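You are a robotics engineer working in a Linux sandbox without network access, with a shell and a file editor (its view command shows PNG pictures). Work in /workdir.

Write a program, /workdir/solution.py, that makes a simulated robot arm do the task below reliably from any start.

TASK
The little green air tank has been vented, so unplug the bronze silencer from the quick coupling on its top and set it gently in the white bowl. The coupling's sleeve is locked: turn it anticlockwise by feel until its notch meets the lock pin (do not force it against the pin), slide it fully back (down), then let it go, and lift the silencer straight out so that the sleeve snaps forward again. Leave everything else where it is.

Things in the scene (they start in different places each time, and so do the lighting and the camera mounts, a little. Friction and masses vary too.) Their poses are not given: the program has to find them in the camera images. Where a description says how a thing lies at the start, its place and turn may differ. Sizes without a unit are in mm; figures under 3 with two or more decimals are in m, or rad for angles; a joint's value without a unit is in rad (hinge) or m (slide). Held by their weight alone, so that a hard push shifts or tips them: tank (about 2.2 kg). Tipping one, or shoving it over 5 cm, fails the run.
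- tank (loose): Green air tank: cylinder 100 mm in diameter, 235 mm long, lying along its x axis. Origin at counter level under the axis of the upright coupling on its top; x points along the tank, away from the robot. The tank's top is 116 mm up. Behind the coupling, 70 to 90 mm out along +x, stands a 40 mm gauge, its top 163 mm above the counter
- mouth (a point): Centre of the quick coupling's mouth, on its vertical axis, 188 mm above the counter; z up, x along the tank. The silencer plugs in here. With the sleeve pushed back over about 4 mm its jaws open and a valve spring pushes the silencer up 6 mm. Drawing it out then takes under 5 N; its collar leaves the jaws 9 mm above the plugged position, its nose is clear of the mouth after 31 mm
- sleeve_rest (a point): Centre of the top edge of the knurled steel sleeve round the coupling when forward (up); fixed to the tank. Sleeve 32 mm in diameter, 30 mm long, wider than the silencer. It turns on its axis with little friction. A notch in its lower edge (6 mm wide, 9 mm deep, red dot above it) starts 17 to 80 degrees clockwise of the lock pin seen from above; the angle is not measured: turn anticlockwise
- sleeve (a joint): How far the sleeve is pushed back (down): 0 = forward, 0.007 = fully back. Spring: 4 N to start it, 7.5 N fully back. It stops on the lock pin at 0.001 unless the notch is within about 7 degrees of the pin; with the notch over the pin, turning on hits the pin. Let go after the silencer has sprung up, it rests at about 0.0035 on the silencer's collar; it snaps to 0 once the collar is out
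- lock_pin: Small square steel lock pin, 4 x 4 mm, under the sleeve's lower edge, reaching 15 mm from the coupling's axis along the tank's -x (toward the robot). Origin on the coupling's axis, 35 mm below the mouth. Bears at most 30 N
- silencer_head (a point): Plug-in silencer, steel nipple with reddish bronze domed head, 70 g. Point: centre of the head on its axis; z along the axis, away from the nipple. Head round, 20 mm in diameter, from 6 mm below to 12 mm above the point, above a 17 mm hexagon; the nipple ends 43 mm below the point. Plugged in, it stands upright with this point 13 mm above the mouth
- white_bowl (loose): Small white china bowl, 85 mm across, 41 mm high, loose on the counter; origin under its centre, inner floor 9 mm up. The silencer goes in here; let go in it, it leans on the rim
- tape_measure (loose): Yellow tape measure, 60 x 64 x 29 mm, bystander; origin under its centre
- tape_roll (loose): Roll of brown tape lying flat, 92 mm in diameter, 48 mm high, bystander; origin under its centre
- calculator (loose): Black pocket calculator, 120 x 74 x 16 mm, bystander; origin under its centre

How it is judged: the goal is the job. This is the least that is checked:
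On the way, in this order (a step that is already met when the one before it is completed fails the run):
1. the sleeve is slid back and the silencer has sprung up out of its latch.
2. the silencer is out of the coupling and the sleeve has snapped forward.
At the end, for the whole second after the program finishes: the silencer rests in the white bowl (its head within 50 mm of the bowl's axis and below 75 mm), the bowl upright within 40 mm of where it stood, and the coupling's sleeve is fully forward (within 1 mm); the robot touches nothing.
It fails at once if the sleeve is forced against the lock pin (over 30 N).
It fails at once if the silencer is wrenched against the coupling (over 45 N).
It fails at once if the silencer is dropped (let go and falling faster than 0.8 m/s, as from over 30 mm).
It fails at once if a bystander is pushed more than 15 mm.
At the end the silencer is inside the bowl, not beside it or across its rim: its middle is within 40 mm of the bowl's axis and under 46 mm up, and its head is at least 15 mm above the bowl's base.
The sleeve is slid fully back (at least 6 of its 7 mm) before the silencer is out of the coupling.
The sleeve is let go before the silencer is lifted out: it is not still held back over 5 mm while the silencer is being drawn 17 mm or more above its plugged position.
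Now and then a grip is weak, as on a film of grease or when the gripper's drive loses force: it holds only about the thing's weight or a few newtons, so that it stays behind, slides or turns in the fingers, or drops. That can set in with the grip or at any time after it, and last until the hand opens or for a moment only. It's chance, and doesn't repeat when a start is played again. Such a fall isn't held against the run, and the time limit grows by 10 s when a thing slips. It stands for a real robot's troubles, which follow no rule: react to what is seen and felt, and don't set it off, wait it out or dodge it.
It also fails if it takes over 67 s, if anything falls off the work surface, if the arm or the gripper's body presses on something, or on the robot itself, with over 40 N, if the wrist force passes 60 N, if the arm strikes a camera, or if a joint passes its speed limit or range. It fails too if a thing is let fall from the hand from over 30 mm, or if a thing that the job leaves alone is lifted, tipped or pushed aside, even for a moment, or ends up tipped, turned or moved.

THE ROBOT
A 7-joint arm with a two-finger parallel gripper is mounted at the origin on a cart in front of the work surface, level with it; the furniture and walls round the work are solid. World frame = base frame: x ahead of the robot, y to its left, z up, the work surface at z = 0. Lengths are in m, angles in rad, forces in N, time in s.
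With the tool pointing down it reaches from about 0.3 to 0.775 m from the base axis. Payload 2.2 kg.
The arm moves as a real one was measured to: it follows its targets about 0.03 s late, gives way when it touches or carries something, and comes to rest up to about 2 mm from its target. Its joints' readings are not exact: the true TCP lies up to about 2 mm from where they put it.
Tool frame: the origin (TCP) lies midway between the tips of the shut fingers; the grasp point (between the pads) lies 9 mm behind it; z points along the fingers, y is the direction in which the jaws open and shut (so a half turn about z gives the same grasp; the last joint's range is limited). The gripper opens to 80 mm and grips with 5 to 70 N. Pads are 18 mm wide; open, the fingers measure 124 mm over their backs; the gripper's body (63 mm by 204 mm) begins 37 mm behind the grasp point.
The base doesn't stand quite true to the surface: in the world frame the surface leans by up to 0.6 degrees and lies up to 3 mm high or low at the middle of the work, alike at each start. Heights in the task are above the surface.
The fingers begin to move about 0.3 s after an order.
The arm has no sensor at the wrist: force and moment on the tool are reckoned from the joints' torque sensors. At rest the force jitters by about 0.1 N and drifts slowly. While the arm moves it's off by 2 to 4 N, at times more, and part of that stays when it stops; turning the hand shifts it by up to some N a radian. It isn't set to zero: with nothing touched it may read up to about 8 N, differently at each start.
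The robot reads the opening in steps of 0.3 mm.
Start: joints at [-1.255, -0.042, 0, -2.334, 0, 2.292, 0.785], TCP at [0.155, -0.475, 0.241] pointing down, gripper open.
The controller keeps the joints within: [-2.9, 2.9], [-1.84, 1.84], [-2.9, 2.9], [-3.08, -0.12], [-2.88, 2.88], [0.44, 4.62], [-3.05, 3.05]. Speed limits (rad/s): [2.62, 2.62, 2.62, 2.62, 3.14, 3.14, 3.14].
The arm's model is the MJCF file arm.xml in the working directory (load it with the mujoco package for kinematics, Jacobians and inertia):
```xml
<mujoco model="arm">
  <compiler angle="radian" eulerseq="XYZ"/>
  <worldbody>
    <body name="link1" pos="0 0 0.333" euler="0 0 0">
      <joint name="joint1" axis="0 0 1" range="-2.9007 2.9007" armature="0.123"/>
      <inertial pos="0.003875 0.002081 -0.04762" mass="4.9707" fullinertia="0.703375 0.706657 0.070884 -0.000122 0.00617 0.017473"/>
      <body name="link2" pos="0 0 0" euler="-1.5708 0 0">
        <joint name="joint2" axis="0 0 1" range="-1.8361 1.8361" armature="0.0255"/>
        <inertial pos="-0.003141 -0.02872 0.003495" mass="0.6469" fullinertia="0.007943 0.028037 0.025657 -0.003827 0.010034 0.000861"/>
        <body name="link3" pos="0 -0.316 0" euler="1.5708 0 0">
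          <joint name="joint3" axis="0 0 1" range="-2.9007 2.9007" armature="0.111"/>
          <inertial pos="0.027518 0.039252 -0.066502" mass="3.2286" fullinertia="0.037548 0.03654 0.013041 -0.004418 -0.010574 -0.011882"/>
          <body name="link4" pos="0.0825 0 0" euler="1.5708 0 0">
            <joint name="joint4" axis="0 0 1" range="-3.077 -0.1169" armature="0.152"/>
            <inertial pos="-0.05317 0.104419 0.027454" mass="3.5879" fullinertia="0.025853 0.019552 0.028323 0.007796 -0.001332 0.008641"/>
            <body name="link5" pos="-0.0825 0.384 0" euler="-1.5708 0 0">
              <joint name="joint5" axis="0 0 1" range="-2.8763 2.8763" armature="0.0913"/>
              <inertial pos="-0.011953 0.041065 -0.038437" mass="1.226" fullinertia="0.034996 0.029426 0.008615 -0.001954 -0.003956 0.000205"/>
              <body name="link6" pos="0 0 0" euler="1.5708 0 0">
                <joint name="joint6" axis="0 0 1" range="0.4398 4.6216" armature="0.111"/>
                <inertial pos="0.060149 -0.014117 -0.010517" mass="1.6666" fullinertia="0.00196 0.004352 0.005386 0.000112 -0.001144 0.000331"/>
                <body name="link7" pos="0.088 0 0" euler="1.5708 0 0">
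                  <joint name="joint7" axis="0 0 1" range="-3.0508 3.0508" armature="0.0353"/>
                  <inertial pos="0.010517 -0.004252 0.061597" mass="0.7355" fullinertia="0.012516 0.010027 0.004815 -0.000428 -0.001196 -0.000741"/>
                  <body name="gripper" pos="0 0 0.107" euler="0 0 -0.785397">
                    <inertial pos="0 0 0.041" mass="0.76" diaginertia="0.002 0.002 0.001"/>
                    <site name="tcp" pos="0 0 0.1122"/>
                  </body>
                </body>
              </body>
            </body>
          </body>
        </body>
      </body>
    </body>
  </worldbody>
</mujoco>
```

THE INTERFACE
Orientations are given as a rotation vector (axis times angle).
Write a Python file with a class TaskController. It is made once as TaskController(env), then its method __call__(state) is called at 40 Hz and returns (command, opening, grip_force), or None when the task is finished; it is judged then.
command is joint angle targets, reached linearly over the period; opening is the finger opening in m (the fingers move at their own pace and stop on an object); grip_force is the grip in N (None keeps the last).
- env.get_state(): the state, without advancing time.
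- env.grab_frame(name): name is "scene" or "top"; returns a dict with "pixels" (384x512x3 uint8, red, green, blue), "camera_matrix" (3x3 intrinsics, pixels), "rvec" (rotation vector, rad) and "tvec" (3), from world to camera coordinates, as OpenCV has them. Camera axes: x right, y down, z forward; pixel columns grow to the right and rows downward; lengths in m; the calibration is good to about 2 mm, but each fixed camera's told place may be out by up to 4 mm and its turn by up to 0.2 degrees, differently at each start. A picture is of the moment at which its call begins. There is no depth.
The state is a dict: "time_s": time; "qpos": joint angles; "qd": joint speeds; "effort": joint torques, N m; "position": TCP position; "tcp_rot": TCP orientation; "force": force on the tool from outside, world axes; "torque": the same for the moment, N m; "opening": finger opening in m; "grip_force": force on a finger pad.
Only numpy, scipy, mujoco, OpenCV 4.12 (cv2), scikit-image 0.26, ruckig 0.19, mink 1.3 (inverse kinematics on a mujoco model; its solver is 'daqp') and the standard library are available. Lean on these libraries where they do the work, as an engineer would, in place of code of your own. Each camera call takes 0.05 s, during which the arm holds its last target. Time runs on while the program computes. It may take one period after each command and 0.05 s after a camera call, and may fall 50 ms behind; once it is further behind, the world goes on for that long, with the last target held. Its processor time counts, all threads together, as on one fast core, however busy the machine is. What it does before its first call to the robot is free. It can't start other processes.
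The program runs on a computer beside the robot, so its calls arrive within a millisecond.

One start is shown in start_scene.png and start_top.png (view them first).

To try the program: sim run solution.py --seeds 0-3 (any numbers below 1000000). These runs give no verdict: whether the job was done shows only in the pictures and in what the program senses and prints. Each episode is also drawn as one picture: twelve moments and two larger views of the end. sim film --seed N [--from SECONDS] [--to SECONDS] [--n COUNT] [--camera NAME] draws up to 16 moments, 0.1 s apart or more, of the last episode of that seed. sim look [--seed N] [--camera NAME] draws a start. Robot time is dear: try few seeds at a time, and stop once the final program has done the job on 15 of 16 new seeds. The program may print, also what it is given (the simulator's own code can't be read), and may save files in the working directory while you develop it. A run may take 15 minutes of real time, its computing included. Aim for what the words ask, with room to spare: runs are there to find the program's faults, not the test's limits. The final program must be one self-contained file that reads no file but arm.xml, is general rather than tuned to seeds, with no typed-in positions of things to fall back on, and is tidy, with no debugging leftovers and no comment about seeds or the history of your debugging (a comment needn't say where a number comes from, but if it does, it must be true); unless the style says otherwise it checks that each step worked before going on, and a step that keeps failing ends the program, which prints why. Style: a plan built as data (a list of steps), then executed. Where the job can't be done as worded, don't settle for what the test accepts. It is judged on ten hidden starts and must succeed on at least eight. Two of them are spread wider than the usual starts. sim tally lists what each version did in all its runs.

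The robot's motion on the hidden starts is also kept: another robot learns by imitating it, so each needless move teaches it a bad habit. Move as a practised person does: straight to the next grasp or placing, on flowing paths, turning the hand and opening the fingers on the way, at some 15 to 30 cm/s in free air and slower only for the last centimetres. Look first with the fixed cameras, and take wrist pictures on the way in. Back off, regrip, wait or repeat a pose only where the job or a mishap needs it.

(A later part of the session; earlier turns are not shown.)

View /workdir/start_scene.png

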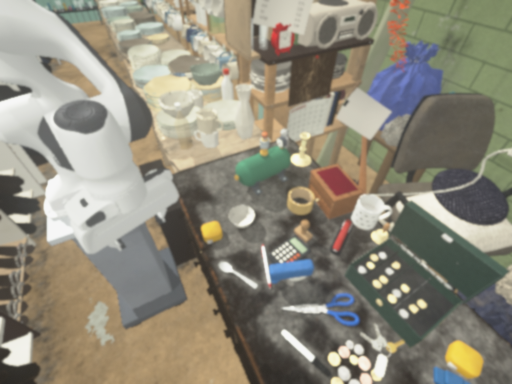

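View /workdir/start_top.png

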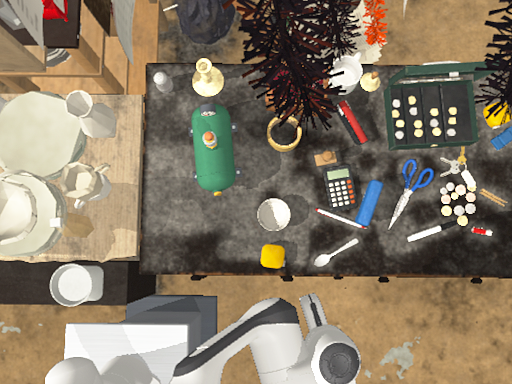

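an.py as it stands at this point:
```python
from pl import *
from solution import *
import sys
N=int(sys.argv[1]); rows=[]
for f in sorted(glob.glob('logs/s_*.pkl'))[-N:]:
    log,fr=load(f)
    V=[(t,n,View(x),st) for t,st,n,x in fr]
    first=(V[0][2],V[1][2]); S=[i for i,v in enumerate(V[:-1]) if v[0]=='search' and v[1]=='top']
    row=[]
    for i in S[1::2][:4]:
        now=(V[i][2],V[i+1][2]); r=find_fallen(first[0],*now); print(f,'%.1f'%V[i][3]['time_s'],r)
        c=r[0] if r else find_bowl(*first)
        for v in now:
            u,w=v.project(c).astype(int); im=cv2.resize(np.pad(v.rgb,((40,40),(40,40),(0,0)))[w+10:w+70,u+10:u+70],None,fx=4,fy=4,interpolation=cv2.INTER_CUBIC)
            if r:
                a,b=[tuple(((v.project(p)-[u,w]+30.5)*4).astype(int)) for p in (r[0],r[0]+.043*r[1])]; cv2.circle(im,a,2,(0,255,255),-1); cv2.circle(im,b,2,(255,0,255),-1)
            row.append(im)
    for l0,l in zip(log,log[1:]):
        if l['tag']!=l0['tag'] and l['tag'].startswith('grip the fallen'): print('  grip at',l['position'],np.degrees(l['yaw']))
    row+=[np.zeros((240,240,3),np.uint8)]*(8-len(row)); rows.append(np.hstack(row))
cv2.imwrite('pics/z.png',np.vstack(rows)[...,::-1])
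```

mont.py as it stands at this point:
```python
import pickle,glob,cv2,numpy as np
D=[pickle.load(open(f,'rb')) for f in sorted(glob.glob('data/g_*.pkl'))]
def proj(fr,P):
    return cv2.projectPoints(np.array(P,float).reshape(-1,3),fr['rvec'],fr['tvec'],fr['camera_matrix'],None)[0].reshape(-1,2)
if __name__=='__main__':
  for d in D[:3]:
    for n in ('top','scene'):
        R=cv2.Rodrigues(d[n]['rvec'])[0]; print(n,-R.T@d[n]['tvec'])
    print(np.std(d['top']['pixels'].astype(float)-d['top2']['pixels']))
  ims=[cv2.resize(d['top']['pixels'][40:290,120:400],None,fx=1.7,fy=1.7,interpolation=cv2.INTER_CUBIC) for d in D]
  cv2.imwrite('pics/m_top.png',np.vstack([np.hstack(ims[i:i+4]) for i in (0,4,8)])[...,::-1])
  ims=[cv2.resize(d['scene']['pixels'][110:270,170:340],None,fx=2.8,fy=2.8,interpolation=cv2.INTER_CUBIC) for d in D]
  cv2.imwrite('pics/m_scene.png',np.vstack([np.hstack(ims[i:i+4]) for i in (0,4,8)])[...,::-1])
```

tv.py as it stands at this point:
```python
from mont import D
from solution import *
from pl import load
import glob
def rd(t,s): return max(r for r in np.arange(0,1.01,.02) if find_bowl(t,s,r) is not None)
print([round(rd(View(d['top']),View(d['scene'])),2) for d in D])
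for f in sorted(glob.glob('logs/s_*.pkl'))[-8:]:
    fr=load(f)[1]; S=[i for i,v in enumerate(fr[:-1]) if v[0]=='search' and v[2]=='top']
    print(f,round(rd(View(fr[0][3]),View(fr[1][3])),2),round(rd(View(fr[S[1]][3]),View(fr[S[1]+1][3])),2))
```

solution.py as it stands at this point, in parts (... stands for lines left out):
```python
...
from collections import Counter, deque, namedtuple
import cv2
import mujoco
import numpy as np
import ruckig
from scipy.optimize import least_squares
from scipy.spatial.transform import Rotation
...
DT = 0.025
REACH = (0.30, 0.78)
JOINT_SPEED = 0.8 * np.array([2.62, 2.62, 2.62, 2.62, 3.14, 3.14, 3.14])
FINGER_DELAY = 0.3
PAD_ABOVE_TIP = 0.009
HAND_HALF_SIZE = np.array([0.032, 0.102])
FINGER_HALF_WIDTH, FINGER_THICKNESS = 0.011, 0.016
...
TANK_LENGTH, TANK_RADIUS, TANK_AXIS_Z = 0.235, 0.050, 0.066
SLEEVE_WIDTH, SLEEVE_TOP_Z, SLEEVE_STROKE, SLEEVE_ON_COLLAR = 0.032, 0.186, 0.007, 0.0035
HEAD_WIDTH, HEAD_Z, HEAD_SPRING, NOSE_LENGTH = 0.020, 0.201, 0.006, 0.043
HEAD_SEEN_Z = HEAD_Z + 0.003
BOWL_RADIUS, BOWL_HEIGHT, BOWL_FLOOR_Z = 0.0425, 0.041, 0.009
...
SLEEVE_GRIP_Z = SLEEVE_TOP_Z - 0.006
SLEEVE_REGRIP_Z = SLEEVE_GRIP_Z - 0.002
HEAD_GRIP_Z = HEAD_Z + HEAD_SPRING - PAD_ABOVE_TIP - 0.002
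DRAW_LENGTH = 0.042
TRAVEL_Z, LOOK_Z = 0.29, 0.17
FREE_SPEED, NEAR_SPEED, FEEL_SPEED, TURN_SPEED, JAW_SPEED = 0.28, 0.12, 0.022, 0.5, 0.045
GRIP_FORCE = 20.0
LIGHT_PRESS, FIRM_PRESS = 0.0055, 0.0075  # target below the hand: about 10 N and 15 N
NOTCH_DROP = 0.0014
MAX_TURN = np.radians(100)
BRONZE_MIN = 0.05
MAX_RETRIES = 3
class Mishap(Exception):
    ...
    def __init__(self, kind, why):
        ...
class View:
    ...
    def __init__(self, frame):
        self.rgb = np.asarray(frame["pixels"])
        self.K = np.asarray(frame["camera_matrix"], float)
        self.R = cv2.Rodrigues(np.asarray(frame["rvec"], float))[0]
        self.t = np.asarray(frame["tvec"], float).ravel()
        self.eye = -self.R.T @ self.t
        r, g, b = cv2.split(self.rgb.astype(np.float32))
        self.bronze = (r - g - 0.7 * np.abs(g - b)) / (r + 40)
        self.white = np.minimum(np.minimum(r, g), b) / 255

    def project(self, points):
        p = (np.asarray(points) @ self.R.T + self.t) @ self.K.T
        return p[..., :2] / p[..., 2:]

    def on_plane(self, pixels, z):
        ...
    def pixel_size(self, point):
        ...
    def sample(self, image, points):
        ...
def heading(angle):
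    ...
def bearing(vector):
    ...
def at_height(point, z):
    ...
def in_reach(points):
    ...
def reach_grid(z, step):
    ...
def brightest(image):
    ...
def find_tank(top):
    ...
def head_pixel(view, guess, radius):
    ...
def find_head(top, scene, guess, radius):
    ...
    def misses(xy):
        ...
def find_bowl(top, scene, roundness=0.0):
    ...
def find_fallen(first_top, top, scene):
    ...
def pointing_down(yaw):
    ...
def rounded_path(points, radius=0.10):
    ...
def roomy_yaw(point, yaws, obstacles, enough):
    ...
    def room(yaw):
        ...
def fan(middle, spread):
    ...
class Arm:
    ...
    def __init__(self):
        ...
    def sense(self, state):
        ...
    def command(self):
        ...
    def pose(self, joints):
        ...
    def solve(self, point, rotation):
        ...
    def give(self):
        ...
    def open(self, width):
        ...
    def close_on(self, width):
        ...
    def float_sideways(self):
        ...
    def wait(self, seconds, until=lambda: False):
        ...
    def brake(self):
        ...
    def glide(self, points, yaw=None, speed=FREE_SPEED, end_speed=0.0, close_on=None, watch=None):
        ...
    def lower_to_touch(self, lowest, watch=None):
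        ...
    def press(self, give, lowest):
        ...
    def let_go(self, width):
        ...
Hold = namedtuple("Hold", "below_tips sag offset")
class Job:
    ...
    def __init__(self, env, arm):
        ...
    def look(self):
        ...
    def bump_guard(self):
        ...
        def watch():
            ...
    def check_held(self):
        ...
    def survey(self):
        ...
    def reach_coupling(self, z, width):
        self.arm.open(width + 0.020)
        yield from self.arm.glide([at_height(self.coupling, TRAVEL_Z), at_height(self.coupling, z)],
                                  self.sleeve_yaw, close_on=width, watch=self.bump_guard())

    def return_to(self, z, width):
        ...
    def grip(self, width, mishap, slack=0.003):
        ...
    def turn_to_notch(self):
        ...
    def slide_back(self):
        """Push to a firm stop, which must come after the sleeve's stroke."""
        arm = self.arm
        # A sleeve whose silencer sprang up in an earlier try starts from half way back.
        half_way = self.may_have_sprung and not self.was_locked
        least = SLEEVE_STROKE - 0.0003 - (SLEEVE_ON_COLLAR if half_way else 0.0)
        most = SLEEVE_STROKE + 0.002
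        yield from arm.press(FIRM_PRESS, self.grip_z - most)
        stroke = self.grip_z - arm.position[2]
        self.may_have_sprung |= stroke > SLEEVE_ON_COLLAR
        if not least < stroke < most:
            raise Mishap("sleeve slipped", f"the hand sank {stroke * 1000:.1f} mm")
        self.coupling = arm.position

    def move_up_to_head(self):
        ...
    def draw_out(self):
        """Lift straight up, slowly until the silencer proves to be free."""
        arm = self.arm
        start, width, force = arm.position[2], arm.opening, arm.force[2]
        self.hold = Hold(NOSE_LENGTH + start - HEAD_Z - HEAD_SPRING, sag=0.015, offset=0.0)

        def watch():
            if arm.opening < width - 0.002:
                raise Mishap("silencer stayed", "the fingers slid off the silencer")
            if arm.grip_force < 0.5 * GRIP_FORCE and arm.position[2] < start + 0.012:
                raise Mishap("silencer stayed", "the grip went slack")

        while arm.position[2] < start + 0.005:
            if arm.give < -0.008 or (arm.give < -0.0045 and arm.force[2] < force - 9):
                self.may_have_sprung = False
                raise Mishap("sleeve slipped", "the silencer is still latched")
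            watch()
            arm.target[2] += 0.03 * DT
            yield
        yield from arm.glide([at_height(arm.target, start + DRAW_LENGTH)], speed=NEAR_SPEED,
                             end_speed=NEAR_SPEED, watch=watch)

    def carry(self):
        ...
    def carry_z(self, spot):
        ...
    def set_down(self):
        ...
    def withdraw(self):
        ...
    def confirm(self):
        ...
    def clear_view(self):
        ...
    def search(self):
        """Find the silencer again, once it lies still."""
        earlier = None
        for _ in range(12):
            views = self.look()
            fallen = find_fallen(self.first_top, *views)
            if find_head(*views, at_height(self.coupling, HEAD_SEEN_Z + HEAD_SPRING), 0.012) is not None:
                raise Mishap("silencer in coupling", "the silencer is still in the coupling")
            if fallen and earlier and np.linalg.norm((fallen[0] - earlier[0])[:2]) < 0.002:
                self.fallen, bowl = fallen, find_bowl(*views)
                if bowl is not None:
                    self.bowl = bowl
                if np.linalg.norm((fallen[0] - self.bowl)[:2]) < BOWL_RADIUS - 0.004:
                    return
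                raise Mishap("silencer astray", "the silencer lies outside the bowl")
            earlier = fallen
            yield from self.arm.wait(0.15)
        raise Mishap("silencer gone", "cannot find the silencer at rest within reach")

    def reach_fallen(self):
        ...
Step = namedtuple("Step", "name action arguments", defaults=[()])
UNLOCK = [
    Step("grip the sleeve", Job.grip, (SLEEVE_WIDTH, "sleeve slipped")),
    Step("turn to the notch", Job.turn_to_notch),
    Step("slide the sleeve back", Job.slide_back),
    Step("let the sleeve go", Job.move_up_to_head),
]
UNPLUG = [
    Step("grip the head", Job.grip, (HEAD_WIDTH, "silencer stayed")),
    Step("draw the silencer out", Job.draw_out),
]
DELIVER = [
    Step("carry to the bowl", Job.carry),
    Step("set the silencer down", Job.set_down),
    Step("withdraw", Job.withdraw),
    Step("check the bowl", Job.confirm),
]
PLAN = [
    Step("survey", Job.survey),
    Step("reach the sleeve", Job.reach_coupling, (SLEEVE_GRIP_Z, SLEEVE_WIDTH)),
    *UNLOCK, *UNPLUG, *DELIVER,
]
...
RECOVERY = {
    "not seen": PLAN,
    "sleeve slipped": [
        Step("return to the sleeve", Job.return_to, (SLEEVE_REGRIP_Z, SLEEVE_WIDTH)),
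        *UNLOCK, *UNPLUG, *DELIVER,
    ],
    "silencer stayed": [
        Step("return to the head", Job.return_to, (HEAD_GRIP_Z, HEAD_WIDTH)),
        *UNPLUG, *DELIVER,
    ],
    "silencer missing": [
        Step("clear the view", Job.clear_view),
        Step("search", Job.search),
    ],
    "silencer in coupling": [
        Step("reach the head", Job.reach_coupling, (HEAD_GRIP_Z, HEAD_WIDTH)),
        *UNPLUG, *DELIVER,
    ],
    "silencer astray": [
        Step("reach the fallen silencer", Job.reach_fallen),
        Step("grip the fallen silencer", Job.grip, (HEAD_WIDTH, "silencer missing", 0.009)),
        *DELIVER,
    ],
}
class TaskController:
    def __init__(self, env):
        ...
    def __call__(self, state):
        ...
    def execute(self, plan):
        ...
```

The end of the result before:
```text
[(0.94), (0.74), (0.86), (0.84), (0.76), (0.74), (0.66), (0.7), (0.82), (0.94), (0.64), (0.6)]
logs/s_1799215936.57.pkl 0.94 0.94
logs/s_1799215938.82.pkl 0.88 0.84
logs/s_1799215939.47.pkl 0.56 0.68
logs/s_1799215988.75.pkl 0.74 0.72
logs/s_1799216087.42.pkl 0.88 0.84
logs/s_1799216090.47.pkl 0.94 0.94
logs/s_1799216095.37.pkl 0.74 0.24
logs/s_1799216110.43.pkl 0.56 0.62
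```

```bash
cd /workdir; python - <<'E'
s=open('solution.py').read()
a='''                self.fallen, bowl = fallen, find_bowl(*views)
                if bowl is not None:
                    self.bowl = bowl
'''
assert a in s
s=s.replace(a,'''                self.fallen, self.bowl = fallen, find_bowl(*views, roundness=0.4)
                if self.bowl is None:
                    raise Mishap("bowl upset", "the bowl no longer stands upright")
''')
open('solution.py','w').write(s)
E
cat > inj_slip.txt <<'E'
_T2=TaskController
class TaskController(_T2):
    t0=None
    def __call__(s,st):
        r=super().__call__(st)
        if r is None: return r
        if s.step.name.startswith(STEP) and s.t0 is None: s.t0=st['time_s']+DELAY
        if s.t0 and s.t0<st['time_s']<s.t0+LEN: return r[0],0.0335,r[2]
        return r
E
(cat solution.py logger.txt; echo "DELAY=-0.01"; cat inj_drop.txt) > t_drop.py; sim run t_drop.py --seeds 18-20;  python an.py 3
(cat solution.py logger.txt; echo "STEP='turn';DELAY=0.4;LEN=0.15"; cat inj_slip.txt) > t_a.py; sim run t_a.py --seeds 12; python pl.py - 2.8; cp pics/plot.png pics/pa.png
(cat solution.py logger.txt; echo "STEP='slide';DELAY=-0.01;LEN=1"; cat inj_slip.txt) > t_b.py; sim run t_b.py --seeds 10; python pl.py - 2.8; cp pics/plot.png pics/pb.png
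(cat solution.py logger.txt; echo "STEP='turn';DELAY=0.3;LEN=1.5"; cat inj_slip.txt) > t_c.py; sim run t_c.py --seeds 11
```

View /workdir/pics/z.png

View /workdir/pics/pa.png

```text
seed 18: ran (24.22 s)
  peaks (forces smoothed over 0.04 s; joint_speed as a share of its limit): {'wrist_N': 15.39, 'joint_speed': 0.43}
  printed:
    carry to the bowl: the silencer fell out of the fingers
    search: the silencer lies outside the bowl
    Done: the silencer is in the bowl.
    logs/s_1799216307.49.pkl turn 27 gripz 179.4 stroke 7.6 floor 18.6 yaw 0 cpl [ 0.58 -0.12] bowl [ 0.489 -0.333]
seed 19: ran (13.37 s)
  peaks (forces smoothed over 0.04 s; joint_speed as a share of its limit): {'wrist_N': 16.34, 'joint_speed': 0.28}
  printed:
    carry to the bowl: the silencer fell out of the fingers
    Done: the silencer is in the bowl.
    /workdir/logs/s_1799216290.07.pkl KeyError('set the silencer down')
seed 20: ran (13.62 s)
  peaks (forces smoothed over 0.04 s; joint_speed as a share of its limit): {'wrist_N': 18.88, 'joint_speed': 0.43}
  printed:
    draw the silencer out: the grip went slack
    carry to the bowl: the silencer fell out of the fingers
    Done: the silencer is in the bowl.
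    /workdir/logs/s_1799216294.02.pkl KeyError('set the silencer down')
seed 18 drawn, picture: /workdir/pics/film_38_18.png
seed 19 drawn, picture: /workdir/pics/film_38_19.png
seed 20 drawn, picture: /workdir/pics/film_38_20.png
3 run
logs/s_1799216290.07.pkl 11.1 (array([ 0.54444359, -0.41630859,  0.01      ]), array([ 0.7193398 , -0.69465837,  0.        ]))
logs/s_1799216290.07.pkl 11.6 (array([ 0.54446265, -0.41631038,  0.01      ]), array([ 0.7193398 , -0.69465837,  0.        ]))
logs/s_1799216290.07.pkl 11.9 (array([ 0.54449842, -0.41631203,  0.01      ]), array([ 0.7193398 , -0.69465837,  0.        ]))
logs/s_1799216294.02.pkl 12.1 (array([ 0.46034238, -0.39923152,  0.01      ]), array([-0.30901699,  0.95105652,  0.        ]))
logs/s_1799216307.49.pkl 11.7 (array([ 0.54778069, -0.27382103,  0.01      ]), array([0.10452846, 0.9945219 , 0.        ]))
  grip at [ 0.54689845 -0.2698964   0.00167821] 84.0
seed 12: ran (16.62 s)
  peaks (forces smoothed over 0.04 s; joint_speed as a share of its limit): {'wrist_N': 15.29, 'joint_speed': 0.23}
  printed:
    slide the sleeve back: the hand sank 9.8 mm
    Done: the silencer is in the bowl.
    logs/s_1799216344.87.pkl turn 74 gripz 179.4 stroke 9.1 floor 40.4 yaw -0 cpl [ 0.557 -0.206] bowl [ 0.444 -0.358]
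seed 12 drawn, picture: /workdir/pics/film_39_12.png
1 run
seed 10: ran (16.35 s)
  peaks (forces smoothed over 0.04 s; joint_speed as a share of its limit): {'wrist_N': 16.58, 'joint_speed': 0.25}
  printed:
    slide the sleeve back: the hand sank 15.3 mm
    Done: the silencer is in the bowl.
    logs/s_1799216377.51.pkl turn 43 gripz 179.4 stroke 9.2 floor 40.8 yaw 0 cpl [ 0.485 -0.147] bowl [ 0.369 -0.335]
seed 10 drawn, picture: /workdir/pics/film_40_10.png
1 run
seed 11: ran (16.7 s)
  peaks (forces smoothed over 0.04 s; joint_speed as a share of its limit): {'wrist_N': 20.99, 'joint_speed': 0.42}
  printed:
    slide the sleeve back: the hand sank 11.2 mm
    Done: the silencer is in the bowl.
    logs/s_1799216412.24.pkl turn 56 gripz 179.4 stroke 8.9 floor 42.1 yaw -45 cpl [ 0.382 -0.176] bowl [ 0.446 -0.359]
seed 11 drawn, picture: /workdir/pics/film_41_11.png
1 run
```

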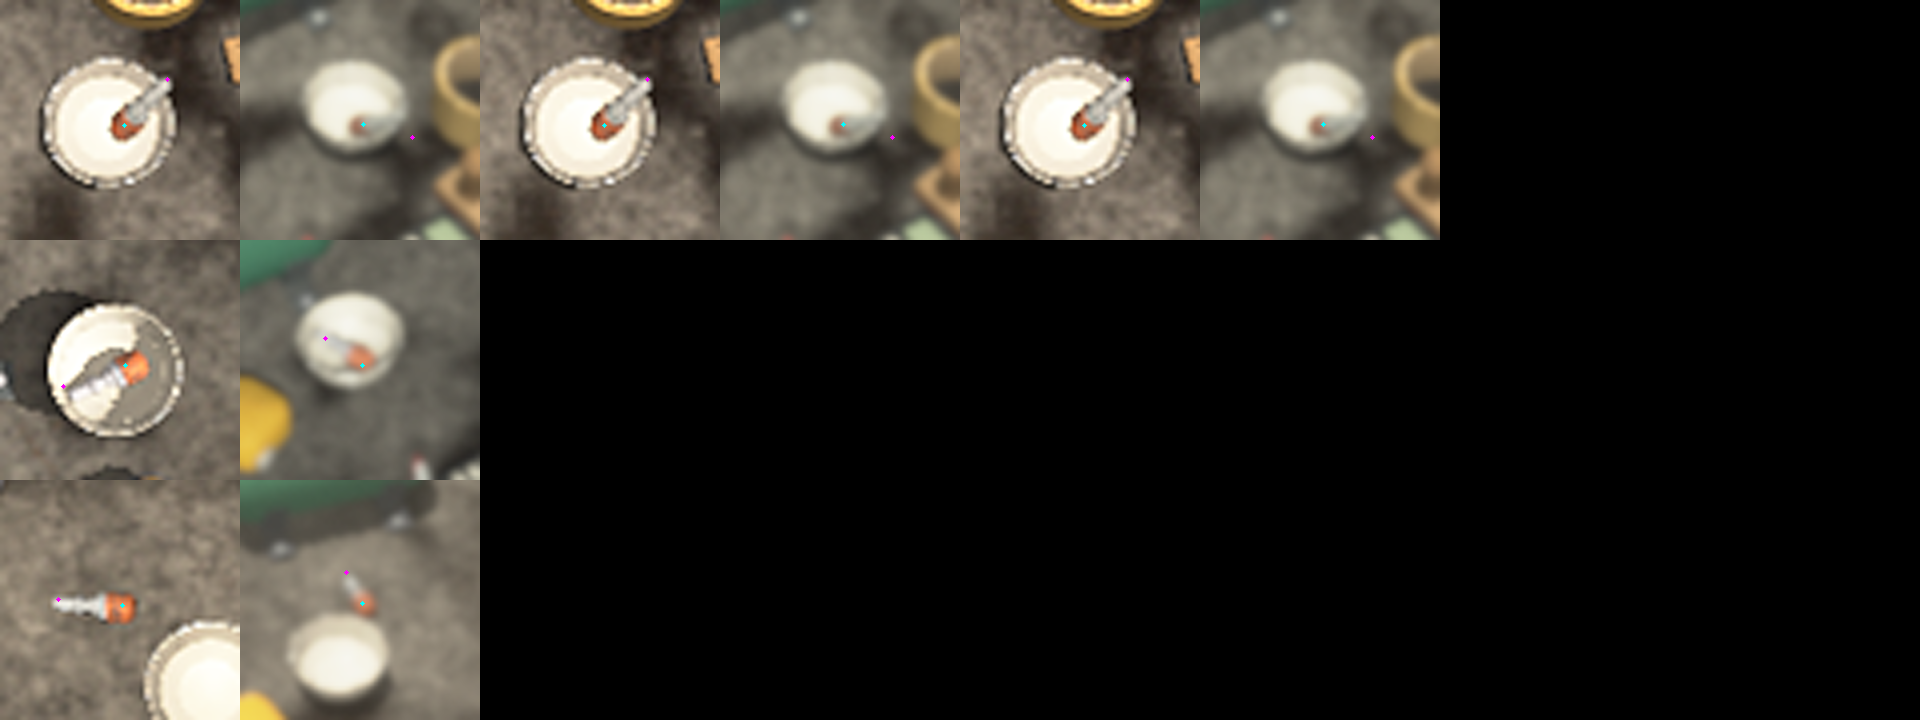

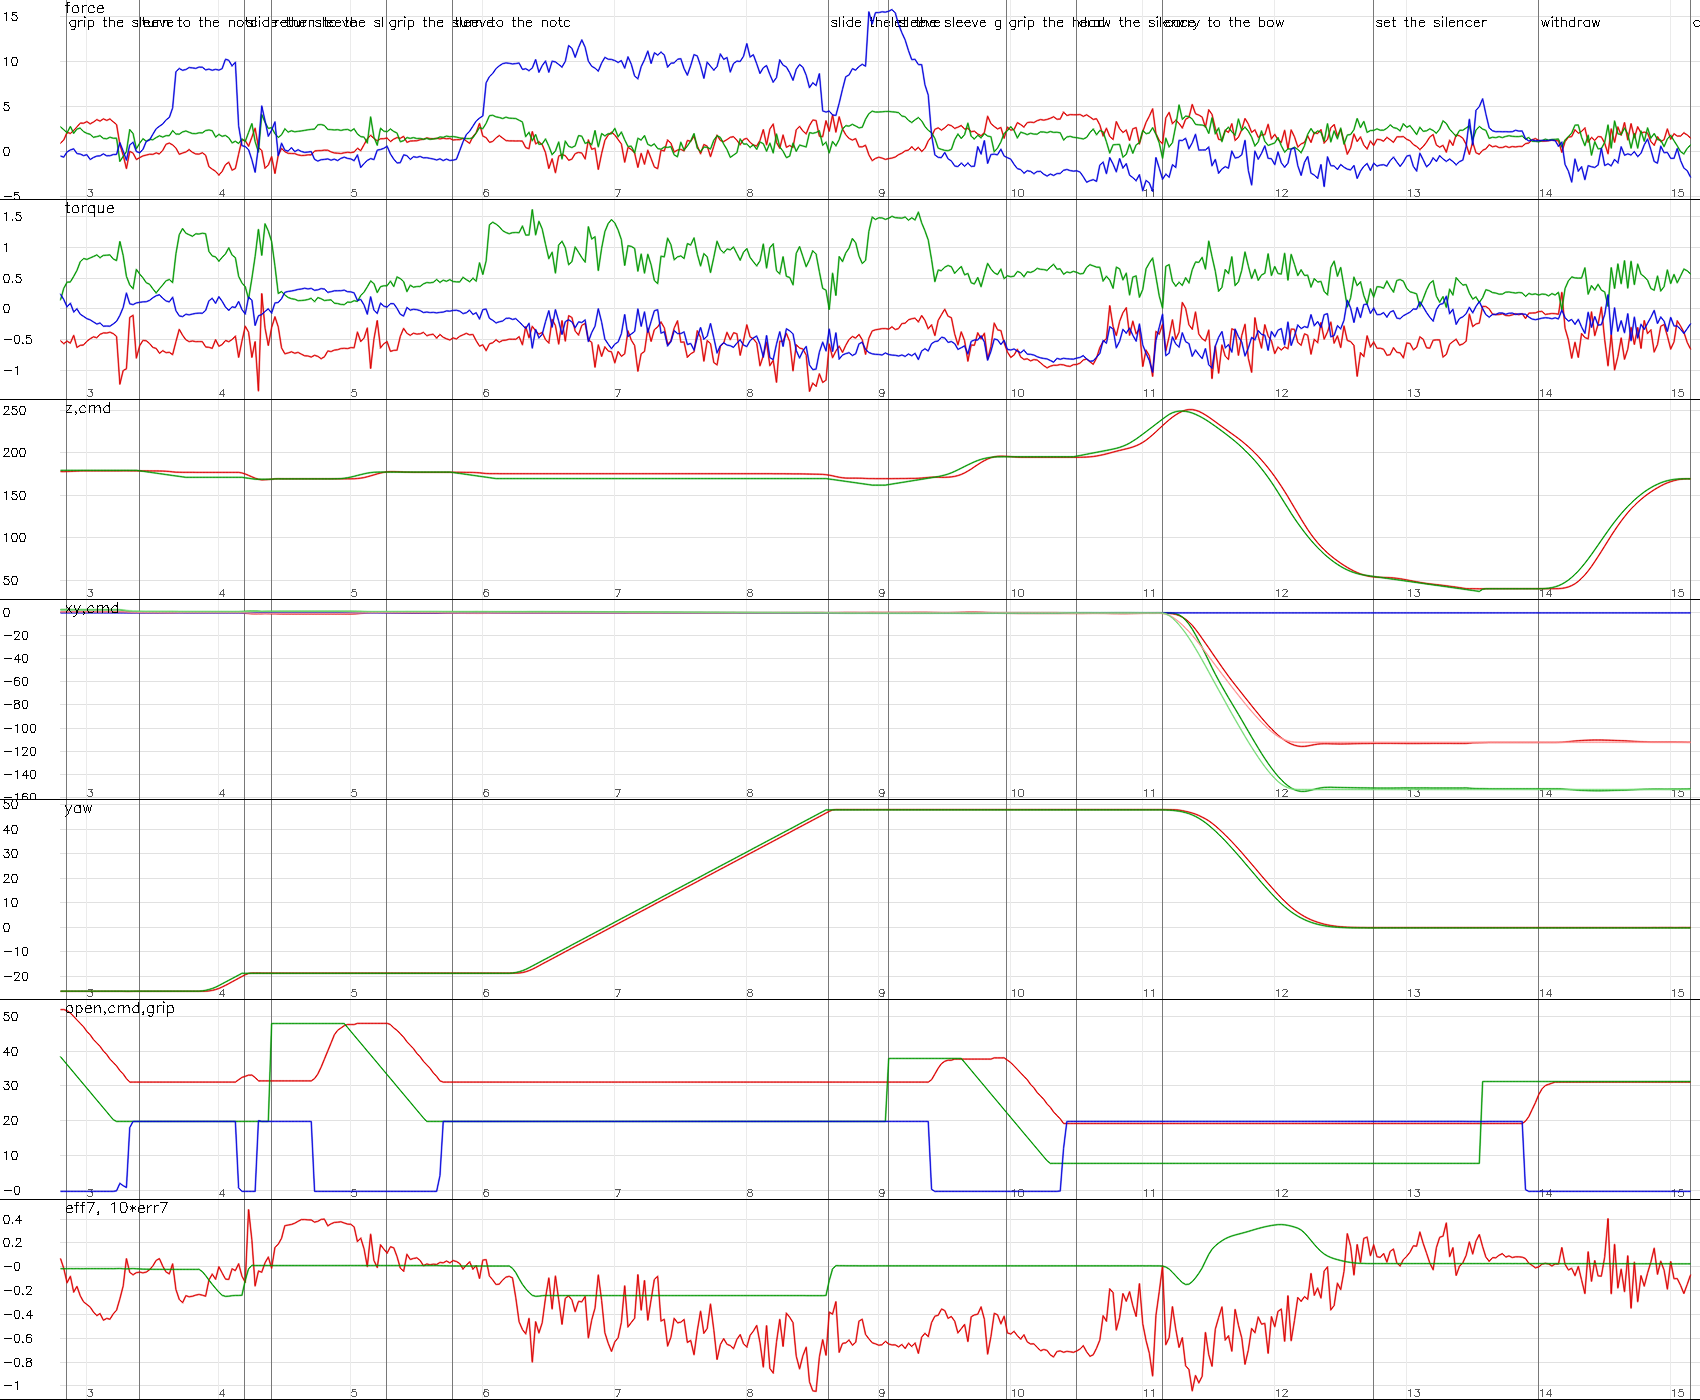

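```bash
cd /workdir; (cat solution.py; echo "PLAN=[PLAN[0],Step('search',Job.search)]"; cat logger.txt) > t_d.py; sim run t_d.py --seeds 21; python pl.py - 2.5
cat > tv.py <<'E'
from mont import D
from solution import *
import solution
def mod(f,g): return dict(f,pixels=np.clip(f['pixels']*np.array(g),0,255).astype(np.uint8))
def est(d,g):
    t,s=View(mod(d['top'],g)),View(mod(d['scene'],g)); k=find_tank(t); b=find_bowl(t,s)
    h=None if k is None else find_head(t,s,at_height(k.mean(0),HEAD_SEEN_Z),.035)
    return h,b
ref=[est(d,1.0) for d in D]
for g in (0.5,0.7,1.15,1.3,1.5,(1.1,1,.85),(.88,1,1.12)):
    E=[est(d,g) for d in D]
    for j,n in enumerate(('head','bowl')):
        print(g,n,[None if e[j] is None else round(float(np.linalg.norm(e[j]-r[j])*1e3),1) for e,r in zip(E,ref)])
E
python tv.py
```

View /workdir/pics/plot.png

```text
seed 21: ran (18.42 s)
  peaks (forces smoothed over 0.04 s; joint_speed as a share of its limit): {'wrist_N': 16.48, 'joint_speed': 0.24}
  printed:
    search: the silencer is still in the coupling
    draw the silencer out: the fingers slid off the silencer
    draw the silencer out: the silencer is still latched
    Done: the silencer is in the bowl.
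    logs/s_1799216508.19.pkl turn 57 gripz 176.8 stroke 7.6 floor 40.0 yaw 0 cpl [ 0.608 -0.157] bowl [ 0.466 -0.29 ]
seed 21 drawn, picture: /workdir/pics/film_42_21.png
1 run
0.5 head [0.1, 0.1, 0.1, 0.1, 0.1, 0.1, 0.2, 0.1, 0.1, 0.1, 0.1, 0.0]
0.5 bowl [0.1, 0.1, 0.0, 0.0, 0.0, 0.0, 0.0, 0.2, 0.0, 0.0, 0.0, 0.0]
0.7 head [0.0, 0.1, 0.1, 0.1, 0.1, 0.1, 0.1, 0.0, 0.0, 0.0, 0.0, 0.0]
0.7 bowl [0.0, 0.0, 0.0, 0.1, 0.0, 0.0, 0.0, 0.3, 0.0, 0.0, 0.0, 0.1]
1.15 head [0.1, 0.7, 0.3, 0.3, None, None, 0.1, 1.2, 0.9, 1.6, 2.3, 0.5]
1.15 bowl [0.0, 0.1, 0.0, 0.0, 0.1, 0.1, 0.1, 0.0, 0.0, 0.1, 0.1, 0.0]
1.3 head [1.7, 2.3, 2.1, 1.6, None, None, 0.5, 3.9, None, 4.2, None, 2.1]
1.3 bowl [0.0, 0.1, 0.3, 0.1, 0.5, 0.2, 0.3, 0.6, 0.2, 0.0, 0.5, 0.1]
1.5 head [None, 5.2, None, None, None, None, None, None, None, 7.6, None, None]
1.5 bowl [0.0, 0.3, 0.4, 0.2, 0.4, 0.3, 0.2, 0.3, 0.3, 0.1, 1.0, 0.4]
(1.1, 1, 0.85) head [0.3, 0.0, 0.1, 0.1, 2.6, 0.3, 0.0, 0.2, 0.5, 0.3, 0.5, 0.1]
(1.1, 1, 0.85) bowl [0.0, 0.0, 0.0, 0.0, 0.1, 0.0, 0.0, 0.1, 0.0, 0.0, 0.0, 0.1]
(0.88, 1, 1.12) head [0.1, 0.4, 0.3, 0.3, None, None, 0.2, 0.9, 0.3, 0.8, None, 0.2]
(0.88, 1, 1.12) bowl [0.1, 0.2, 0.2, 0.2, 0.6, 0.2, 0.3, 0.2, 0.2, 0.0, 0.2, 0.1]
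```

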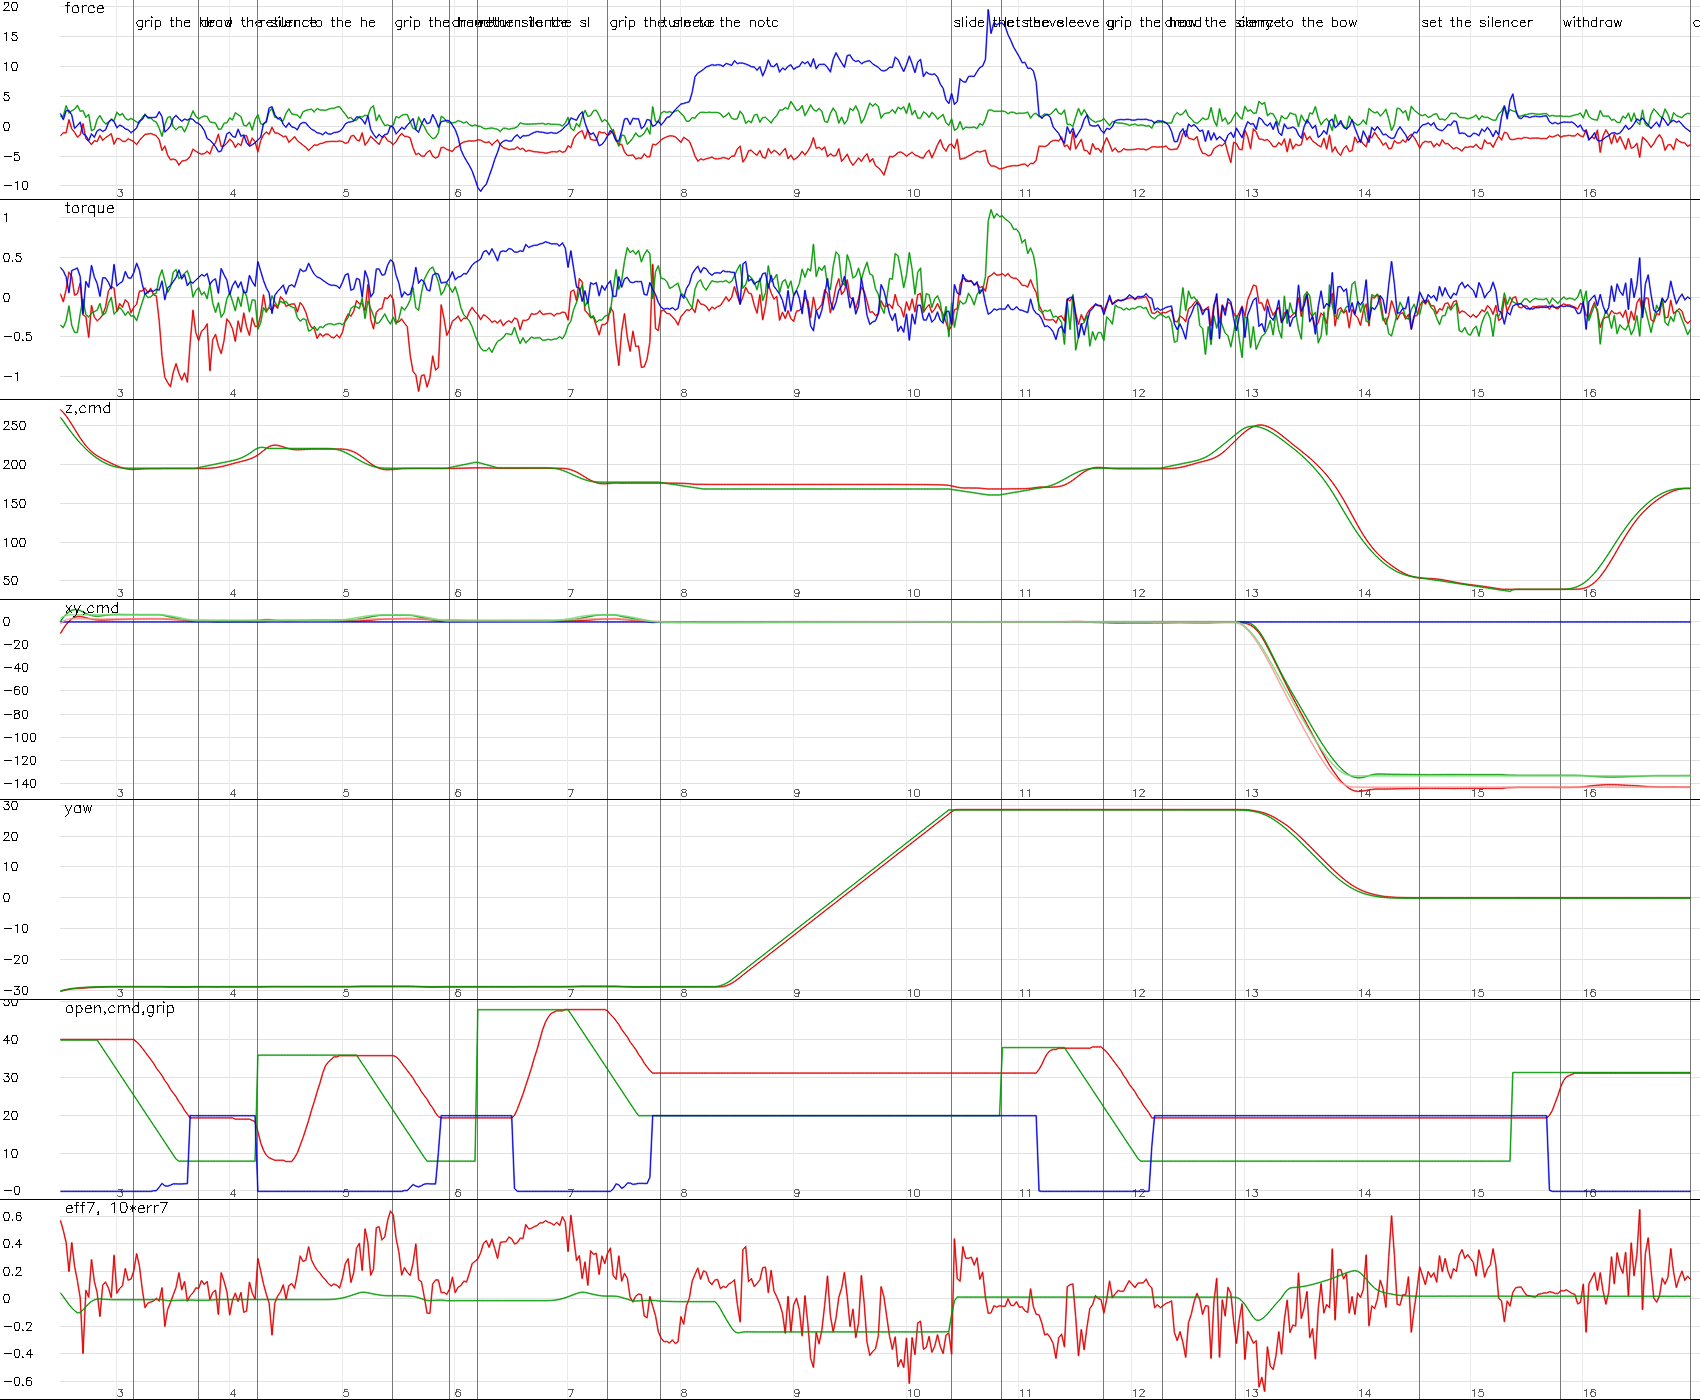

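```bash
cd /workdir; cat > an2.py <<'E'
from mont import D
from solution import *
np.set_printoptions(linewidth=220)
for i in (5,0):
    t,s=View(D[i]['top']),View(D[i]['scene']); h=find_head(t,s,at_height(find_tank(t).mean(0),.204),.035)
    for v in (t,s):
        u,w=np.round(v.project(h)).astype(int)
        for r in (w-2,w,w+2): print(' '.join('%3d,%3d,%3d |'%tuple(p) for p in v.rgb[r,u-5:u+8]))
        print()
E
python an2.py
```

```text
 52,132, 92 | 178,134, 83 | 255,145, 75 | 255,165, 84 | 255,178, 94 | 254,180, 96 | 255,175, 91 | 255,161, 83 | 241,131, 63 | 167, 92, 41 | 138,123,109 | 243,230,234 | 252,238,241 |
161,173,163 | 235,164,145 | 251,141, 65 | 255,167, 89 | 254,181, 98 | 253,196,106 | 255,204,112 | 255,182, 98 | 250,142, 77 | 157, 76, 46 | 225,179, 42 | 237,196, 92 | 243,229,230 |
236,230,220 | 229,215,217 | 183,116, 90 | 234,123, 60 | 251,141, 76 | 255,152, 83 | 255,150, 80 | 235,125, 70 | 145, 71, 45 | 103, 67, 36 | 246,215, 59 | 241,208, 65 | 247,237,239 |

163,153,132 | 170,153,129 | 196,159,127 | 224,169,127 | 236,178,127 | 237,178,126 | 227,169,124 | 201,158,126 | 172,152,128 | 158,147,127 | 153,142,120 | 155,140,112 | 162,142,108 |
162,152,131 | 166,148,125 | 182,141,112 | 208,139, 99 | 223,145, 97 | 225,147, 98 | 216,143, 99 | 196,144,109 | 176,148,121 | 163,150,126 | 163,150,124 | 175,155,121 | 184,159,118 |
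163,154,133 | 162,150,129 | 151,131,111 | 136,105, 84 | 131, 92, 69 | 132, 92, 69 | 137,102, 78 | 149,122, 98 | 161,143,119 | 169,153,129 | 192,171,139 | 217,192,149 | 222,196,149 |

131,132, 85 | 221,117, 64 | 247,132, 69 | 248,141, 76 | 247,141, 73 | 246,136, 69 | 244,131, 60 | 225,128, 83 | 190,167,150 | 209,203,193 | 196,196,178 | 137,172,137 |  89,162,109 |
184,115, 69 | 243,129, 68 | 245,141, 76 | 245,146, 77 | 246,145, 76 | 248,148, 79 | 248,145, 77 | 241,131, 67 | 168, 84, 45 | 138, 93, 37 | 203,177,147 | 228,214,202 | 175,190,162 |
193,144,126 | 218,110, 56 | 239,131, 68 | 244,139, 73 | 247,144, 76 | 247,145, 77 | 242,137, 74 | 208,111, 62 | 130, 66, 41 | 184,124, 47 | 204,135, 33 | 208,184,163 | 194,185,177 |

193,180,151 | 178,162,132 | 168,143,109 | 168,130, 93 | 187,132, 91 | 203,138, 95 | 199,137, 96 | 177,130, 95 | 154,125, 95 | 143,125, 96 | 140,122, 92 | 131,109, 80 | 125,100, 70 |
199,187,156 | 189,171,140 | 180,151,117 | 186,135, 97 | 207,133, 90 | 222,140, 92 | 225,143, 94 | 218,140, 94 | 200,140, 95 | 184,141, 97 | 166,131, 91 | 143,113, 79 | 127,101, 70 |
199,187,157 | 183,166,136 | 169,144,110 | 156,122, 90 | 152,109, 80 | 159,107, 77 | 168,112, 81 | 168,118, 86 | 171,132, 95 | 176,140,100 | 165,132, 93 | 143,114, 79 | 128,102, 71 |
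```

```bash
cd /workdir; python - <<'E'
s=open('solution.py').read()
def rep(a,b):
    global s
    assert s.count(a)==1,a
    s=s.replace(a,b)
rep('''        self.bronze = (r - g - 0.7 * np.abs(g - b)) / (r + 40)
        self.white = np.minimum(np.minimum(r, g), b) / 255
''','''        self.white = np.minimum(np.minimum(r, g), b) / 255
        # Bright light clips the bronze's red; its blue to green ratio still gives it away.
        clipped = (r > 248) & (b > 0.46 * g) & (b < 0.64 * g)
        r = np.where(clipped, np.maximum(r, 1.7 * g), r)
        self.bronze = (r - g - 0.7 * np.abs(g - b)) / (r + 40)
''')
rep("self.arm.open(width + 0.020)","self.arm.open(width + 0.024)")
rep('''        start, width, force = arm.position[2], arm.opening, arm.force[2]
''','''        self.coupling = arm.position
        start, width, force = arm.position[2], arm.opening, arm.force[2]
''')
open('solution.py','w').write(s)
E
sed -i 's/(.88,1,1.12)/(.9,1,1.1)/' tv.py; python tv.py | grep head; sed -n '/^class Job/,/^# ---.*the plan/p' solution.py; awk 'length>110' solution.py
```

```text
0.5 head [0.1, 0.1, 0.1, 0.1, 0.8, 0.2, 0.2, 0.1, 0.1, 0.1, 0.2, 0.0]
0.7 head [0.0, 0.0, 0.1, 0.0, 0.6, 0.0, 0.1, 0.0, 0.2, 0.1, 0.2, 0.0]
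1.15 head [0.1, 0.7, 0.2, 0.4, 1.2, 0.9, 0.2, 1.1, 0.5, 1.3, 0.1, 0.3]
1.3 head [0.4, 2.0, 1.6, 2.4, 2.8, 1.9, 0.3, 2.6, 2.6, 3.1, 2.9, 1.4]
1.5 head [2.9, 3.3, 3.5, 3.4, 3.7, 3.4, 2.1, 3.9, 2.4, 4.2, 5.1, 3.5]
(1.1, 1, 0.85) head [0.3, 0.1, 0.2, 0.5, 0.3, 0.5, 0.7, 0.1, 0.5, 0.2, 0.2, 0.0]
(0.9, 1, 1.1) head [0.1, 0.4, 0.2, 0.3, None, None, 0.1, 0.6, 0.2, 0.6, 0.3, 0.1]
class Job:
    """The steps of the job, and what has been learnt about the scene."""

    def __init__(self, env, arm):
        self.env, self.arm = env, arm
        self.home = self.home_yaw = self.first_top = None
        self.tank = self.bowl = self.coupling = self.fallen = None
        self.sleeve_yaw = self.grip_z = self.hold = None
        self.was_locked, self.may_have_sprung = True, False

    def look(self):
        return View(self.env.grab_frame("top")), View(self.env.grab_frame("scene"))

    def bump_guard(self):
        force = self.arm.force

        def watch():
            if np.linalg.norm(self.arm.force - force) > 22:
                raise Mishap("silencer missing", "the hand bumped into something")
        return watch

    def check_held(self):
        if self.arm.opening < HEAD_WIDTH - 0.010:
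            raise Mishap("silencer missing", "the silencer fell out of the fingers")

    def survey(self):
        arm = self.arm
        self.home, self.home_yaw = arm.target.copy(), arm.yaw
        top, scene = self.look()
        self.first_top = top
        self.tank, self.bowl = find_tank(top), find_bowl(top, scene)
        if self.tank is None or self.bowl is None:
            raise Mishap("not seen", f"cannot see the {'tank' if self.tank is None else 'bowl'}")
        self.coupling = find_head(top, scene, at_height(self.tank.mean(0), HEAD_SEEN_Z), 0.035)
        if self.coupling is None:
            raise Mishap("not seen", "cannot see the silencer on the tank")
        # The jaws centre the hand along their own direction, so they are lined up with the
        # oblique camera's line of sight, along which the coupling's place is least sure.
        self.sleeve_yaw = (bearing(self.coupling - scene.eye) % np.pi) - np.pi / 2
        yield

    def reach_coupling(self, z, width):
        self.arm.open(width + 0.024)
        yield from self.arm.glide([at_height(self.coupling, TRAVEL_Z), at_height(self.coupling, z)],
                                  self.sleeve_yaw, close_on=width, watch=self.bump_guard())

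    def return_to(self, z, width):
        """Open the hand at the coupling and move it along the axis for a fresh grip."""
        arm = self.arm
        yield from arm.let_go(width + 0.016)
        wound_up = width == SLEEVE_WIDTH and arm.yaw - self.sleeve_yaw > np.pi / 2
        yield from arm.glide([at_height(self.coupling, z)], self.sleeve_yaw if wound_up else None,
                             NEAR_SPEED, close_on=width, watch=self.bump_guard())

    def grip(self, width, mishap, slack=0.003):
        arm = self.arm
        arm.close_on(width)
        for _ in range(round(2.0 / DT)):
            if arm.grip_force > 0.7 * GRIP_FORCE or arm.opening < width - 0.010:
                break
            if arm.grip_force > 0.1:
                arm.float_sideways()
            yield
        for _ in range(3):
            arm.float_sideways()
            yield
        if abs(arm.opening - width) > slack:
            raise Mishap(mishap, f"the fingers stopped at {arm.opening * 1000:.0f} mm")
        if arm.grip_force < 0.5 * GRIP_FORCE:
            raise Mishap(mishap, f"the grip is only {arm.grip_force:.0f} N")

    def turn_to_notch(self):
        """Rest the sleeve lightly on the pin and turn it until the notch lets it drop."""
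        arm = self.arm
        self.coupling, self.grip_z = arm.position, arm.position[2]
        past_pin = self.grip_z - 0.003
        yield from arm.press(LIGHT_PRESS, past_pin)
        self.was_locked = arm.position[2] > past_pin
        if not self.was_locked:
            return
        on_pin, first_yaw, rate = arm.position[2], arm.yaw, 0.0
        while arm.position[2] > on_pin - NOTCH_DROP:
            if arm.yaw - first_yaw > MAX_TURN:
                raise Mishap("sleeve slipped", "felt no notch")
            rate = min(TURN_SPEED, rate + 3.0 * DT)
            arm.yaw += rate * DT
            arm.float_sideways()
            yield

    def slide_back(self):
        """Push to a firm stop, which must come after the sleeve's stroke."""
        arm = self.arm
        # A sleeve whose silencer sprang up in an earlier try starts from half way back.
        half_way = self.may_have_sprung and not self.was_locked
        least = SLEEVE_STROKE - 0.0003 - (SLEEVE_ON_COLLAR if half_way else 0.0)
        most = SLEEVE_STROKE + 0.002
        yield from arm.press(FIRM_PRESS, self.grip_z - most)
        stroke = self.grip_z - arm.position[2]
        self.may_have_sprung |= stroke > SLEEVE_ON_COLLAR
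        if not least < stroke < most:
            raise Mishap("sleeve slipped", f"the hand sank {stroke * 1000:.1f} mm")
        self.coupling = arm.position

    def move_up_to_head(self):
        """Ease the sleeve up onto the collar, let it go and carry on up to the head."""
        arm = self.arm
        arm.open(SLEEVE_WIDTH + 0.006)
        on_collar = arm.position[2] + SLEEVE_STROKE - SLEEVE_ON_COLLAR
        for _ in range(round(1.5 / DT)):
            if arm.opening > SLEEVE_WIDTH + 0.001:
                break
            arm.target[2] = min(on_collar, arm.target[2] + 0.025 * DT)
            yield
        else:
            raise Mishap("hand stuck", "the fingers do not open")
        yield from arm.glide([at_height(self.coupling, HEAD_GRIP_Z)], speed=NEAR_SPEED,
                             close_on=HEAD_WIDTH)

    def draw_out(self):
        """Lift straight up, slowly until the silencer proves to be free."""
        arm = self.arm
        self.coupling = arm.position
        start, width, force = arm.position[2], arm.opening, arm.force[2]
        self.hold = Hold(NOSE_LENGTH + start - HEAD_Z - HEAD_SPRING, sag=0.015, offset=0.0)

        def watch():
            if arm.opening < width - 0.002:
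                raise Mishap("silencer stayed", "the fingers slid off the silencer")
            if arm.grip_force < 0.5 * GRIP_FORCE and arm.position[2] < start + 0.012:
                raise Mishap("silencer stayed", "the grip went slack")

        while arm.position[2] < start + 0.005:
            if arm.give < -0.008 or (arm.give < -0.0045 and arm.force[2] < force - 9):
                self.may_have_sprung = False
                raise Mishap("sleeve slipped", "the silencer is still latched")
            watch()
            arm.target[2] += 0.03 * DT
            yield
        yield from arm.glide([at_height(arm.target, start + DRAW_LENGTH)], speed=NEAR_SPEED,
                             end_speed=NEAR_SPEED, watch=watch)

    def carry(self):
        """Arc over to the bowl, laying the hand across the counter as far as the tank allows."""
        arm = self.arm
        obstacles = [(self.tank, TANK_RADIUS, HAND_HALF_SIZE)]
        yaw, _ = roomy_yaw(self.bowl, fan(0.0, np.pi / 2), obstacles, enough=0.018)
        spot = self.bowl - self.hold.offset * heading(yaw)
        rise = max(arm.target[2] + 0.03, self.carry_z(spot))
        low = BOWL_FLOOR_Z + self.hold.below_tips + self.hold.sag
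        yield from arm.glide([at_height(arm.target, rise), at_height(spot, min(rise, 0.18)), at_height(spot, low)],
                             yaw, end_speed=FEEL_SPEED, watch=self.check_held)

    def carry_z(self, spot):
        """A height at which the hand passes over whatever lies between here and the spot."""
        line = np.linspace(self.arm.target, spot, 20)
        gap = np.linalg.norm((line[:, None] - self.tank)[..., :2], axis=-1).min()
        return 0.25 if gap < TANK_RADIUS + HAND_HALF_SIZE[1] + 0.02 else 0.14

    def set_down(self):
        arm = self.arm
        yield from arm.lower_to_touch(BOWL_FLOOR_Z + self.hold.below_tips - 0.008, self.check_held)
        yield from arm.let_go(arm.opening + 0.012)

    def withdraw(self):
        yield from self.arm.glide([at_height(self.arm.target, LOOK_Z)])

    def confirm(self):
        scene = View(self.env.grab_frame("scene"))
        if head_pixel(scene, at_height(self.bowl, 0.035), 0.030) is None:
            raise Mishap("silencer missing", "cannot see the silencer in the bowl")
        yield

    def clear_view(self):
        """Go back to where the first pictures were taken."""
        arm = self.arm
        yield from arm.let_go(0.05)
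        if np.linalg.norm(arm.target - self.home) > 0.01:
            yield from arm.glide([at_height(arm.target, TRAVEL_Z), self.home], self.home_yaw)

    def search(self):
        """Find the silencer again, once it lies still."""
        earlier = None
        for _ in range(12):
            views = self.look()
            fallen = find_fallen(self.first_top, *views)
            if find_head(*views, at_height(self.coupling, HEAD_SEEN_Z + HEAD_SPRING), 0.012) is not None:
                raise Mishap("silencer in coupling", "the silencer is still in the coupling")
            if fallen and earlier and np.linalg.norm((fallen[0] - earlier[0])[:2]) < 0.002:
                self.fallen, self.bowl = fallen, find_bowl(*views, roundness=0.4)
                if self.bowl is None:
                    raise Mishap("bowl upset", "the bowl no longer stands upright")
                if np.linalg.norm((fallen[0] - self.bowl)[:2]) < BOWL_RADIUS - 0.004:
                    return
                raise Mishap("silencer astray", "the silencer lies outside the bowl")
            earlier = fallen
            yield from self.arm.wait(0.15)
        raise Mishap("silencer gone", "cannot find the silencer at rest within reach")

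    def reach_fallen(self):
        """Come down over the head, with the jaws as square to the silencer as there is room for."""
        arm = self.arm
        width = HEAD_WIDTH + 0.020
        head, nose = self.fallen
        spot = head + 0.003 * nose
        mid_wrist = bearing(spot) + np.pi / 4
        square = mid_wrist + (bearing(nose) - mid_wrist + np.pi / 2) % np.pi - np.pi / 2
        fingers = np.array([FINGER_HALF_WIDTH, width / 2 + FINGER_THICKNESS])
        obstacles = [(self.tank, TANK_RADIUS, HAND_HALF_SIZE), (self.bowl[None], BOWL_RADIUS, fingers)]
        yaw, room = roomy_yaw(spot, fan(square, np.radians(55)), obstacles, enough=0.002)
        if room < -0.008:
            raise Mishap("silencer gone", "no room for the hand where the silencer lies")
        self.hold = Hold(below_tips=0.003, sag=0.040, offset=0.012 * np.sign(nose @ heading(yaw)))
        arm.open(width)
        yield from arm.glide([at_height(spot, TRAVEL_Z), at_height(spot, 0.03)], yaw,
                             end_speed=FEEL_SPEED, watch=self.bump_guard())
        yield from arm.lower_to_touch(0.001)


# ---------------------------------------------------------------------------- the plan
        yield from arm.glide([at_height(arm.target, rise), at_height(spot, min(rise, 0.18)), at_height(spot, low)],
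```

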